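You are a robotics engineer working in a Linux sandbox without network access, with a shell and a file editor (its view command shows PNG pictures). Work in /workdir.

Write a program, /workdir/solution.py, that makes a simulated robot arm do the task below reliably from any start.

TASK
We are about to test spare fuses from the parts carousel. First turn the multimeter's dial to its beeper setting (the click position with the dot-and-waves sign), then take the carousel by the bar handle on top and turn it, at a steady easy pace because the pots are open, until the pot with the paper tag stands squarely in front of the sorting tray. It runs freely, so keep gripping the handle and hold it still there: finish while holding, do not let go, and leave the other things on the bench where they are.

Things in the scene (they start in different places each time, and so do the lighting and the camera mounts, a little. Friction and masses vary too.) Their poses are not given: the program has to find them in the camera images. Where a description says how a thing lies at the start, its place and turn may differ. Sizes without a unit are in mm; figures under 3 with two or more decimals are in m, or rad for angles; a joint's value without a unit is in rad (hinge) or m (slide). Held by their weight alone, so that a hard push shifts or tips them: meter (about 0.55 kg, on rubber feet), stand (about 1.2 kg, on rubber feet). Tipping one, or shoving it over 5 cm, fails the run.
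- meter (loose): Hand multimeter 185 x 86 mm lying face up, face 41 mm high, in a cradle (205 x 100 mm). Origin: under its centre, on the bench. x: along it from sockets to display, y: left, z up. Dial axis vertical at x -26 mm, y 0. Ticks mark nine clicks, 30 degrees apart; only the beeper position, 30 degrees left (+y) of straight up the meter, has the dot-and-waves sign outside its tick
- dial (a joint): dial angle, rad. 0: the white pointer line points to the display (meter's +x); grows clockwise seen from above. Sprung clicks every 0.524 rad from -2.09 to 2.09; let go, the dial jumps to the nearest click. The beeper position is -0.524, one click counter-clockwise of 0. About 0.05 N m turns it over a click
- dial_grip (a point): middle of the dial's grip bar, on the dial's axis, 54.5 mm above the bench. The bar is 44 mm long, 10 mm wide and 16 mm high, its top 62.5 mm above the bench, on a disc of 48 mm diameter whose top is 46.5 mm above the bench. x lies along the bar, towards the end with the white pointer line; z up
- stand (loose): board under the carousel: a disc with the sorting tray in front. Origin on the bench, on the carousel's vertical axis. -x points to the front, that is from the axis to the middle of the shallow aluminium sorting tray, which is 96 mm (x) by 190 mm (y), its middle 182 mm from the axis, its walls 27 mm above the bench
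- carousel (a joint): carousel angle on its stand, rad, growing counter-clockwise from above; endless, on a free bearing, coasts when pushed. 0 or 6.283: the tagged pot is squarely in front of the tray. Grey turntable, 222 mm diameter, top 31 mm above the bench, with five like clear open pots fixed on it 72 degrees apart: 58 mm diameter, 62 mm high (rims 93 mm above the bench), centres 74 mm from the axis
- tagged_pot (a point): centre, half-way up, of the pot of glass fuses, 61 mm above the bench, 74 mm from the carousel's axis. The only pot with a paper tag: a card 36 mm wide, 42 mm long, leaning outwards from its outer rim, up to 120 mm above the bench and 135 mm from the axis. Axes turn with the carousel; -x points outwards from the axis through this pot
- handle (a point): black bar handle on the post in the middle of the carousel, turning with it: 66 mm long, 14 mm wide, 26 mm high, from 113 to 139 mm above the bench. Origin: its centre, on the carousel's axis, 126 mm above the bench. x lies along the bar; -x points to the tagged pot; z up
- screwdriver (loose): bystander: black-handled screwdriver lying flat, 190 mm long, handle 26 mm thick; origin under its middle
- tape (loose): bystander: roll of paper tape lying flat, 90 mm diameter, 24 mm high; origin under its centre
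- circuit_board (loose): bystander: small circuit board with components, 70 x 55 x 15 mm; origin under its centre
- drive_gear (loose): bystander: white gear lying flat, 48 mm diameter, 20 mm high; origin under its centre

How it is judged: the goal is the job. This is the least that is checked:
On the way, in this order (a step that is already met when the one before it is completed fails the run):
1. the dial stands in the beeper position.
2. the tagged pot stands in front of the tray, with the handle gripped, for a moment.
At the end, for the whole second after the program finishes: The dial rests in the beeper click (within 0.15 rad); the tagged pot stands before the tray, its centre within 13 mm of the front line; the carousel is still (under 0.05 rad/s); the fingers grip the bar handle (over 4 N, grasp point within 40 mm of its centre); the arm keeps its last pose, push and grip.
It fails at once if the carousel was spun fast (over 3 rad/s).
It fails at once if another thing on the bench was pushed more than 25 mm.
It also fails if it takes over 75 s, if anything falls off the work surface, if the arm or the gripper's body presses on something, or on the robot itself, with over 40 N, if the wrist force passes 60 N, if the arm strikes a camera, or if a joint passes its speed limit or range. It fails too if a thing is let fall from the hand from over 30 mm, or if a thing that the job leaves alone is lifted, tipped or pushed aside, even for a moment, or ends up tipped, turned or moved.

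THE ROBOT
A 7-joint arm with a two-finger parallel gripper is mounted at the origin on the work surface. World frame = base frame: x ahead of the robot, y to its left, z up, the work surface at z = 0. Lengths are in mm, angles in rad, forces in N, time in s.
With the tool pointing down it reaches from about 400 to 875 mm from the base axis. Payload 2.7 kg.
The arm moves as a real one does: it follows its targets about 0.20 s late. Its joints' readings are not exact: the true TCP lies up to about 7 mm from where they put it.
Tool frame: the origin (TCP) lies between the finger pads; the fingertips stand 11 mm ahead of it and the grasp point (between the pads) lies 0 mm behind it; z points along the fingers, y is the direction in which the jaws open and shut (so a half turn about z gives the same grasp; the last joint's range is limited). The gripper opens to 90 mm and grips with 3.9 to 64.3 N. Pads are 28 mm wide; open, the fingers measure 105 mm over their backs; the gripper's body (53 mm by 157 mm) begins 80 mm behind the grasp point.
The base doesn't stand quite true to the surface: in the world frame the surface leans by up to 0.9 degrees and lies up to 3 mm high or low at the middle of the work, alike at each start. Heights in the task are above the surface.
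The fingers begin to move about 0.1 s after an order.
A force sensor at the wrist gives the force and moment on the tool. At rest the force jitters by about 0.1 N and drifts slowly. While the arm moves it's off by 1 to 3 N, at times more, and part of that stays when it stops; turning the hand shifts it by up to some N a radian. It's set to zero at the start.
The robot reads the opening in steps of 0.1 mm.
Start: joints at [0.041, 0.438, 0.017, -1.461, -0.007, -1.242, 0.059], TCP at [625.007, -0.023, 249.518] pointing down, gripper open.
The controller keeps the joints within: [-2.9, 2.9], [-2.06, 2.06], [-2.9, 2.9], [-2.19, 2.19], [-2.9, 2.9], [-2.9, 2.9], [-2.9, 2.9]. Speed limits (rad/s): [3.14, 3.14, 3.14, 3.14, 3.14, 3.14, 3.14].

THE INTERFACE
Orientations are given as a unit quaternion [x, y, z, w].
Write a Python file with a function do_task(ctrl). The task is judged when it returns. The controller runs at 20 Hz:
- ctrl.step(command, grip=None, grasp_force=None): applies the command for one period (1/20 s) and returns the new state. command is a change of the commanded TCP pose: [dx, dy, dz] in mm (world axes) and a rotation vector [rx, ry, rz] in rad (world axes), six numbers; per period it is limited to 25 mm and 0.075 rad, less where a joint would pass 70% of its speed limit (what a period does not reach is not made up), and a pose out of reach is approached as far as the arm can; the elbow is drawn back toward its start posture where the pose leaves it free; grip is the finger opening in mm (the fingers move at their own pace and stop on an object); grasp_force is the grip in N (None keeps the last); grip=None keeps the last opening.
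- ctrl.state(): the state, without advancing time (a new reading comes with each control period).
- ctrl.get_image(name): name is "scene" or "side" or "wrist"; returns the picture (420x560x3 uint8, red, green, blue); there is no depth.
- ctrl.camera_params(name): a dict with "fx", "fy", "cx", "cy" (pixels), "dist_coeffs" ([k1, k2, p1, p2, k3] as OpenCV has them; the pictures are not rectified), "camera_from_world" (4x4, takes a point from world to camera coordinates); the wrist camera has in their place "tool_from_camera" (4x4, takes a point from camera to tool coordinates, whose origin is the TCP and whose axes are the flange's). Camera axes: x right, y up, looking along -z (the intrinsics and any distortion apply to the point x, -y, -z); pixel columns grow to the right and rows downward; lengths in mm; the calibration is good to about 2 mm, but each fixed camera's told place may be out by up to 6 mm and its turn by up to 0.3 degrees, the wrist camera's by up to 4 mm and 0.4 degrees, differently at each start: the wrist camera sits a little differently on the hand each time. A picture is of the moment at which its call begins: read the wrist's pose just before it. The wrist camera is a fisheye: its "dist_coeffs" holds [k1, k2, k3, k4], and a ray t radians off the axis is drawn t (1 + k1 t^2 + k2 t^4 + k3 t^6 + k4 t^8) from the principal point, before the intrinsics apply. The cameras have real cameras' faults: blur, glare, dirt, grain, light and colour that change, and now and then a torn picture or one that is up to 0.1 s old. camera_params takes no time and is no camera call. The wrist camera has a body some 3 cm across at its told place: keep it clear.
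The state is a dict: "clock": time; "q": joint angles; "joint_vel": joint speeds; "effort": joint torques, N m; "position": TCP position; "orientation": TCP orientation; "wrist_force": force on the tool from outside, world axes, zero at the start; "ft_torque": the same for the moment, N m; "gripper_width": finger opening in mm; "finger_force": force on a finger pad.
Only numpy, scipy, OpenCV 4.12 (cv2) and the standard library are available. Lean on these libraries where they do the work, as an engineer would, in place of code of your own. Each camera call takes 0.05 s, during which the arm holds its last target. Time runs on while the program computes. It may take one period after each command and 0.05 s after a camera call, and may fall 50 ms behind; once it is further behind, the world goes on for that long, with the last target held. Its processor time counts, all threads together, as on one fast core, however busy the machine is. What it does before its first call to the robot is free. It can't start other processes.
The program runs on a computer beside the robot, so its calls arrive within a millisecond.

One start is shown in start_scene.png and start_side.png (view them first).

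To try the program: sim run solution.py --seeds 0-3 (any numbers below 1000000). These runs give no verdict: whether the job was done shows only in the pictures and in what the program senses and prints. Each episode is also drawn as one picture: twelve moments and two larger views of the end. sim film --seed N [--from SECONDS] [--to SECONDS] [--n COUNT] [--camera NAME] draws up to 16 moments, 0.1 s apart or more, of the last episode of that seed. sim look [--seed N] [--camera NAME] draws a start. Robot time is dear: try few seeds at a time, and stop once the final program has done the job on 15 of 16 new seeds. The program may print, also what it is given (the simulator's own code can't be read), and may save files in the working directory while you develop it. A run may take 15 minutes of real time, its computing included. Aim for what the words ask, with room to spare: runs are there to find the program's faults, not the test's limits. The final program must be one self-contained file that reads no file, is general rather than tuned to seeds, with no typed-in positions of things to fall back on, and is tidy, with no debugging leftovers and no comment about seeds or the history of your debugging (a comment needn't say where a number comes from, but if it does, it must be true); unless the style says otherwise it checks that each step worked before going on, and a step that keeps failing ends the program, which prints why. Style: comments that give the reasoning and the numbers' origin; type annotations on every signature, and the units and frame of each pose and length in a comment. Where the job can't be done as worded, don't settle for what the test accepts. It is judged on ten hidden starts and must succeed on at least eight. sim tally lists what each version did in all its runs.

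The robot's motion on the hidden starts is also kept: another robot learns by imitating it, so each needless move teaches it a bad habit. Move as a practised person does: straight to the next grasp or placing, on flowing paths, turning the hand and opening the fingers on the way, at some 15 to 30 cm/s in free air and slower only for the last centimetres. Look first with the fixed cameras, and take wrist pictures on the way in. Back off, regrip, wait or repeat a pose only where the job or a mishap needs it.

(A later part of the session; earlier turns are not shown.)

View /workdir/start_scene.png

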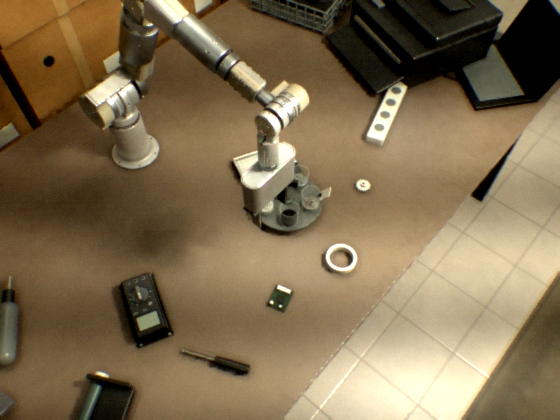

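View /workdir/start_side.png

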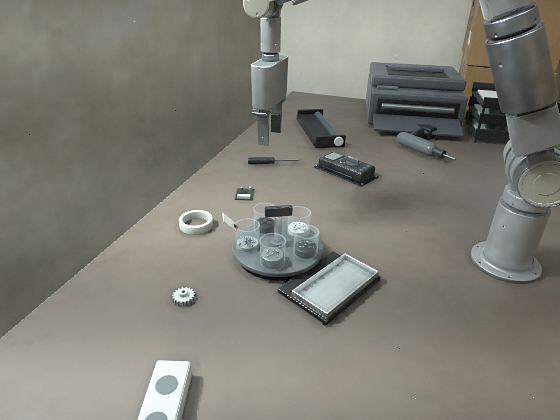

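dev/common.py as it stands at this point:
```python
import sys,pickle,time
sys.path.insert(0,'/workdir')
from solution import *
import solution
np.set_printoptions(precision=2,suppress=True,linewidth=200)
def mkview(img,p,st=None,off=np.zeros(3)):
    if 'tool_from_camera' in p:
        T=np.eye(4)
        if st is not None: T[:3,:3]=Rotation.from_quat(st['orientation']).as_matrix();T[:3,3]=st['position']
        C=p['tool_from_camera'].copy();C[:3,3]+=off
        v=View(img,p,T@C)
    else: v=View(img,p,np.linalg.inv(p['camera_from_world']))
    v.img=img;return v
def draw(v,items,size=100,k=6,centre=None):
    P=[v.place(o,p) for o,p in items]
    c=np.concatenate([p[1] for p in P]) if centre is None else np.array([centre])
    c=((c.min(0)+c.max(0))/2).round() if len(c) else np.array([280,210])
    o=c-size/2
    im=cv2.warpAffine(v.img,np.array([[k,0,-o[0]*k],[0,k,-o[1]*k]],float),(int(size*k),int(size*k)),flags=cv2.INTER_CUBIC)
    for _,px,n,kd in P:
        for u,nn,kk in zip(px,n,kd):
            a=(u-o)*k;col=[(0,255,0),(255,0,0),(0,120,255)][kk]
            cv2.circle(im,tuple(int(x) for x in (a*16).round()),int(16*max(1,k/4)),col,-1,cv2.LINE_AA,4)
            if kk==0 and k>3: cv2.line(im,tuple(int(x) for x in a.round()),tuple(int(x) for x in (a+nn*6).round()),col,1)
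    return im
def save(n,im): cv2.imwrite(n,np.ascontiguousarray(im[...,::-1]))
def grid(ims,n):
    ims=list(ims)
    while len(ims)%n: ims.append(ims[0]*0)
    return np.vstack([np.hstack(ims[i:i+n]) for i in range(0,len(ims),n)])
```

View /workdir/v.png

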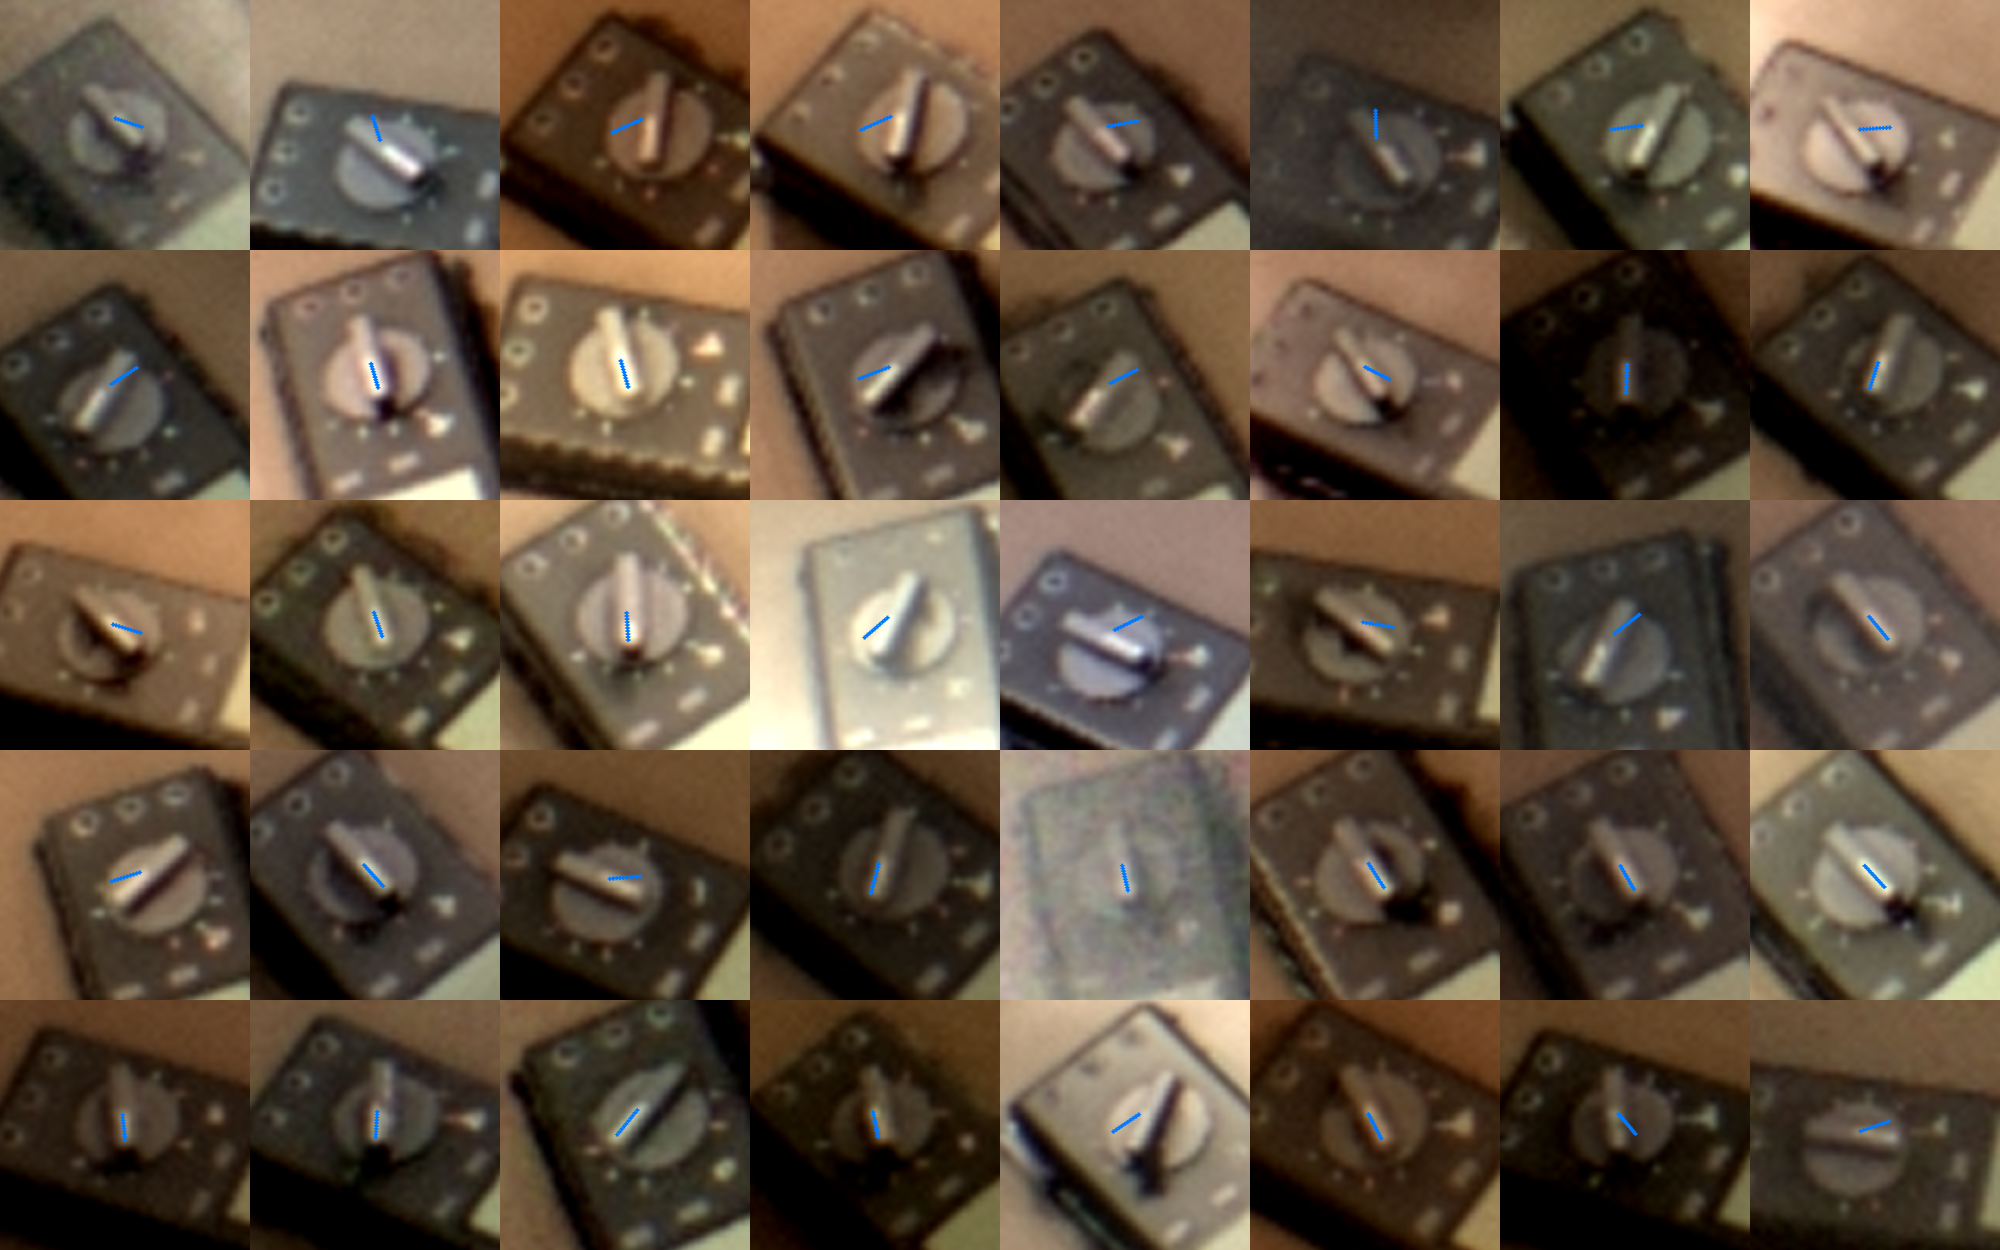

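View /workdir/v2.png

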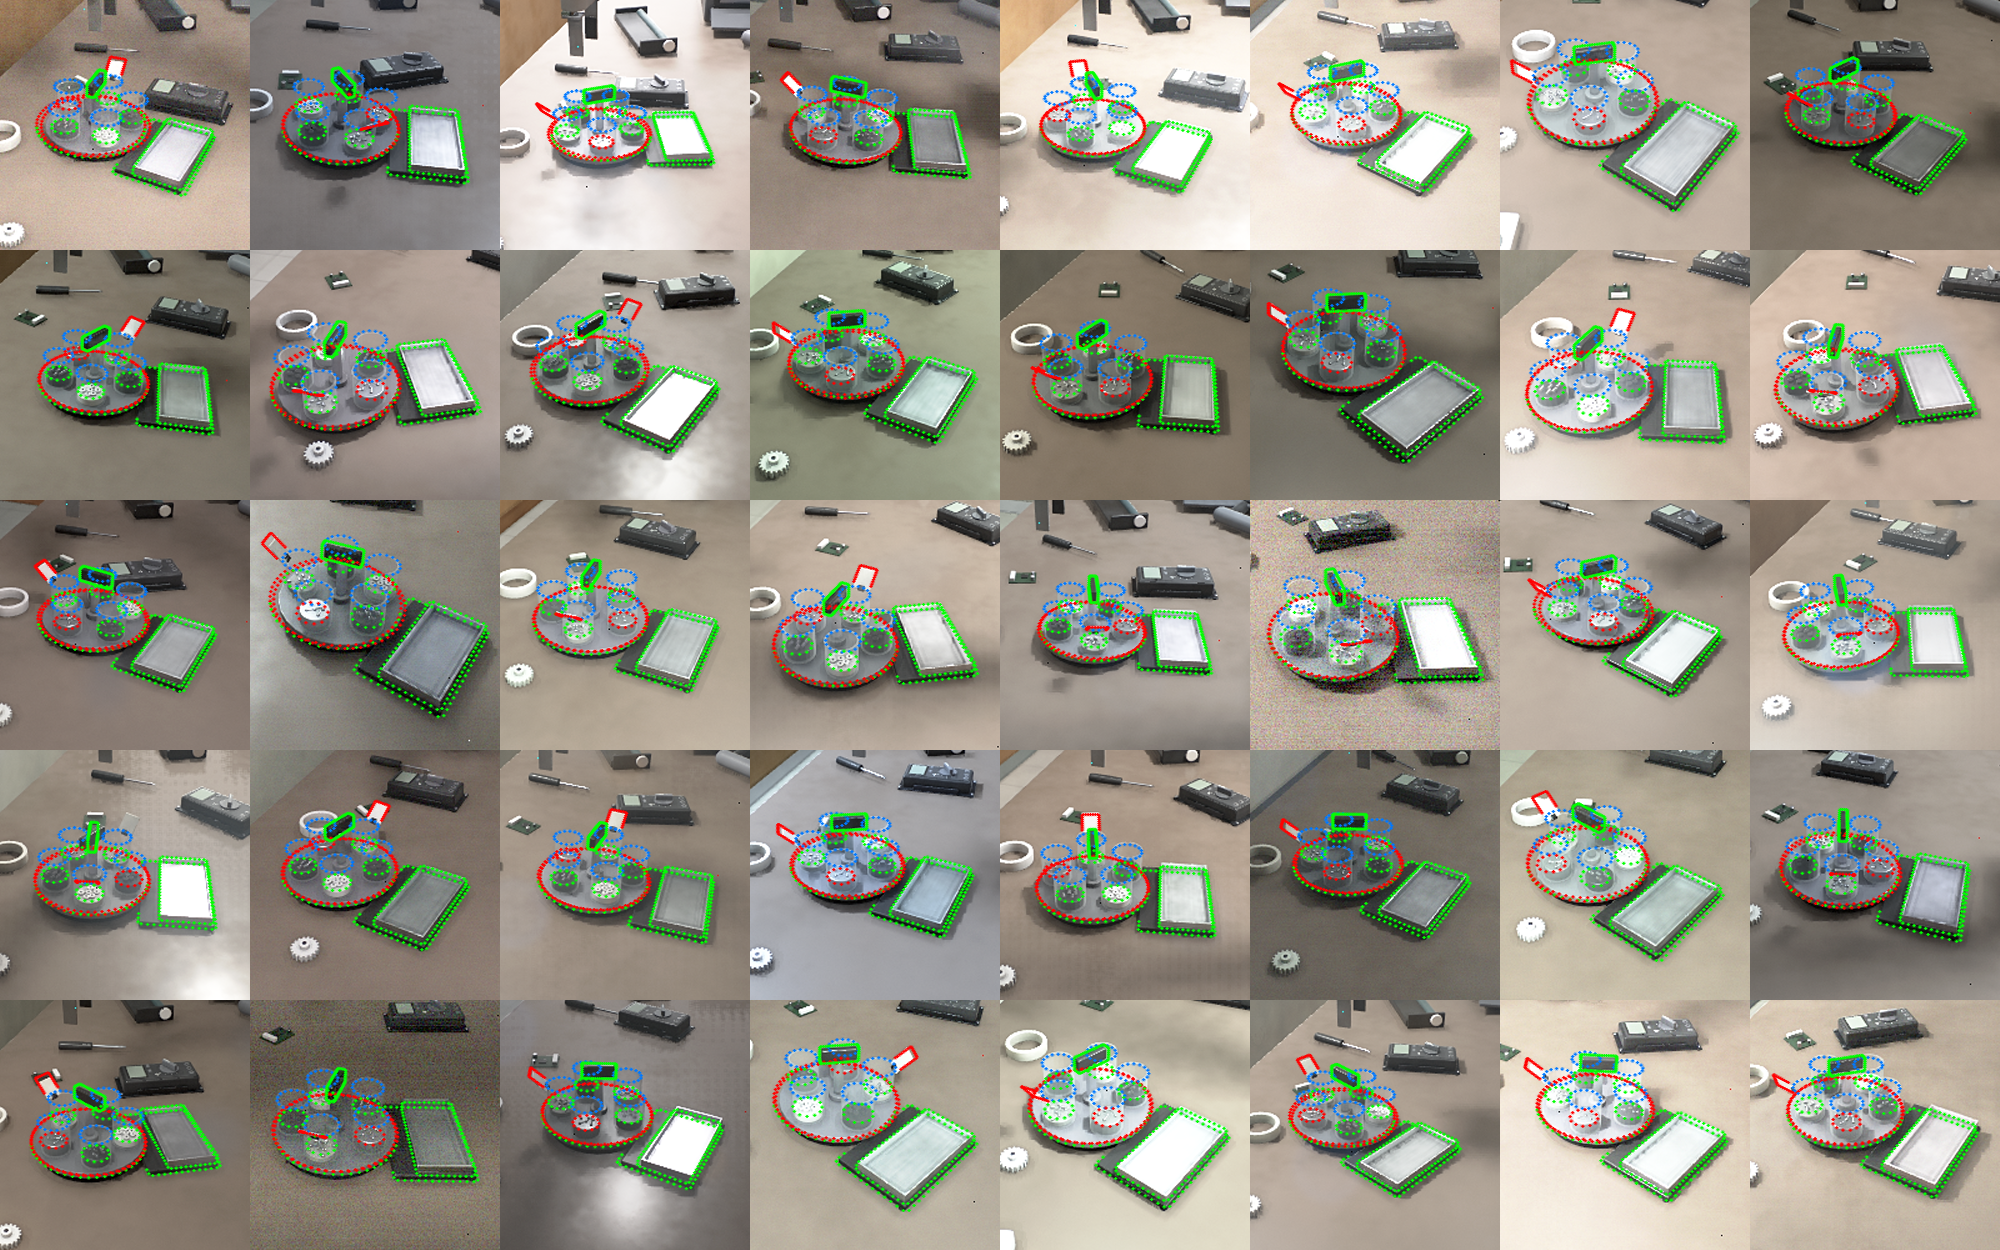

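```bash
cd /workdir; cat > dev/t4.py <<'E'
from common import *
d=pickle.load(open('data/start0.pkl','rb'))
RID=above(DIAL_Z,[path([(-19,0,62.5),(19,0,62.5)],1.5,LINE)])
def bright(v,o,p):
    px=v.place(o,p)[1]; return v.sample(px[None]).mean()
A=[]
for sd in range(100,140):
    v=mkview(cv2.imread(f'looks/scene_{sd}.png')[...,::-1].copy(),d['cams']['scene'])
    p=find_meter(v);p=fit(v,METER_FACE,p,5,FIXED_DOUBT)[0]
    sc=[]
    for c in CLICKS:
        q,s=slide(v,RID,turned(p,-c),2.5)
        sc.append(s+0.5*saturate(bright(v,DIAL_POINTER,q)-bright(v,DIAL_POINTER,turned(q,np.pi))))
    sc=np.array(sc);o=np.argsort(-sc);print(sd,np.degrees(CLICKS[o[:2]]),sc[o[:2]],end=' | ')
    A.append(draw(v,[(DIAL_POINTER,turned(p,-CLICKS[o[0]]))],40,6.25))
save('v.png',grid(A,8))
E
python3 dev/t4.py
```

View /workdir/v.png

```text
100 [  0. -30.] [0.88 0.19] | 101 [30. 60.] [1.15 0.09] | 102 [  60. -120.] [1.19 0.44] | 103 [  60. -120.] [1.11 0.48] | 104 [ 0. 30.] [1.16 0.09] | 105 [30. 60.] [1.08 0.11] | 106 [  60. -120.] [1.15 0.45] | 107 [30.  0.] [0.8  0.16] | 108 [  60. -120.] [1.19 0.49] | 109 [ 0. 60.] [1.08 0.14] | 110 [  60. -120.] [1.   0.51] | 111 [  60. -120.] [1.14 0.43] | 112 [  60. -120.] [1.17 0.42] | 113 [ 30. 120.] [0.99 0.32] | 114 [30.  0.] [1.24 0.13] | 115 [  60. -120.] [1.17 0.43] | 116 [30.  0.] [1.03 0.21] | 117 [30.  0.] [1.17 0.13] | 118 [ 30. -60.] [0.89 0.26] | 119 [30. 60.] [0.61 0.4 ] | 120 [  0. -30.] [1.11 0.26] | 121 [ 30. -60.] [1.1  0.25] | 122 [30.  0.] [1.17 0.18] | 123 [  0. -90.] [1.05 0.32] | 124 [  60. -120.] [1.06 0.51] | 125 [  0. -30.] [1.16 0.21] | 126 [  0. -30.] [1.2  0.16] | 127 [  60. -120.] [1.19 0.49] | 128 [ 0. 30.] [0.8  0.23] | 129 [ 0. 30.] [1.14 0.14] | 130 [  0. -30.] [1.13 0.21] | 131 [ 0. 30.] [1.07 0.17] | 132 [  60. -120.] [1.16 0.41] | 133 [  60. -120.] [1.17 0.47] | 134 [  60. -120.] [1.17 0.4 ] | 135 [ 30. -60.] [1.23 0.31] | 136 [ 90. 120.] [0.17 0.14] | 137 [ 30. -60.] [1.15 0.34] | 138 [  60. -120.] [1.08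 0.6 ] | 139 [  0. -90.] [1.09 0.23] |
```

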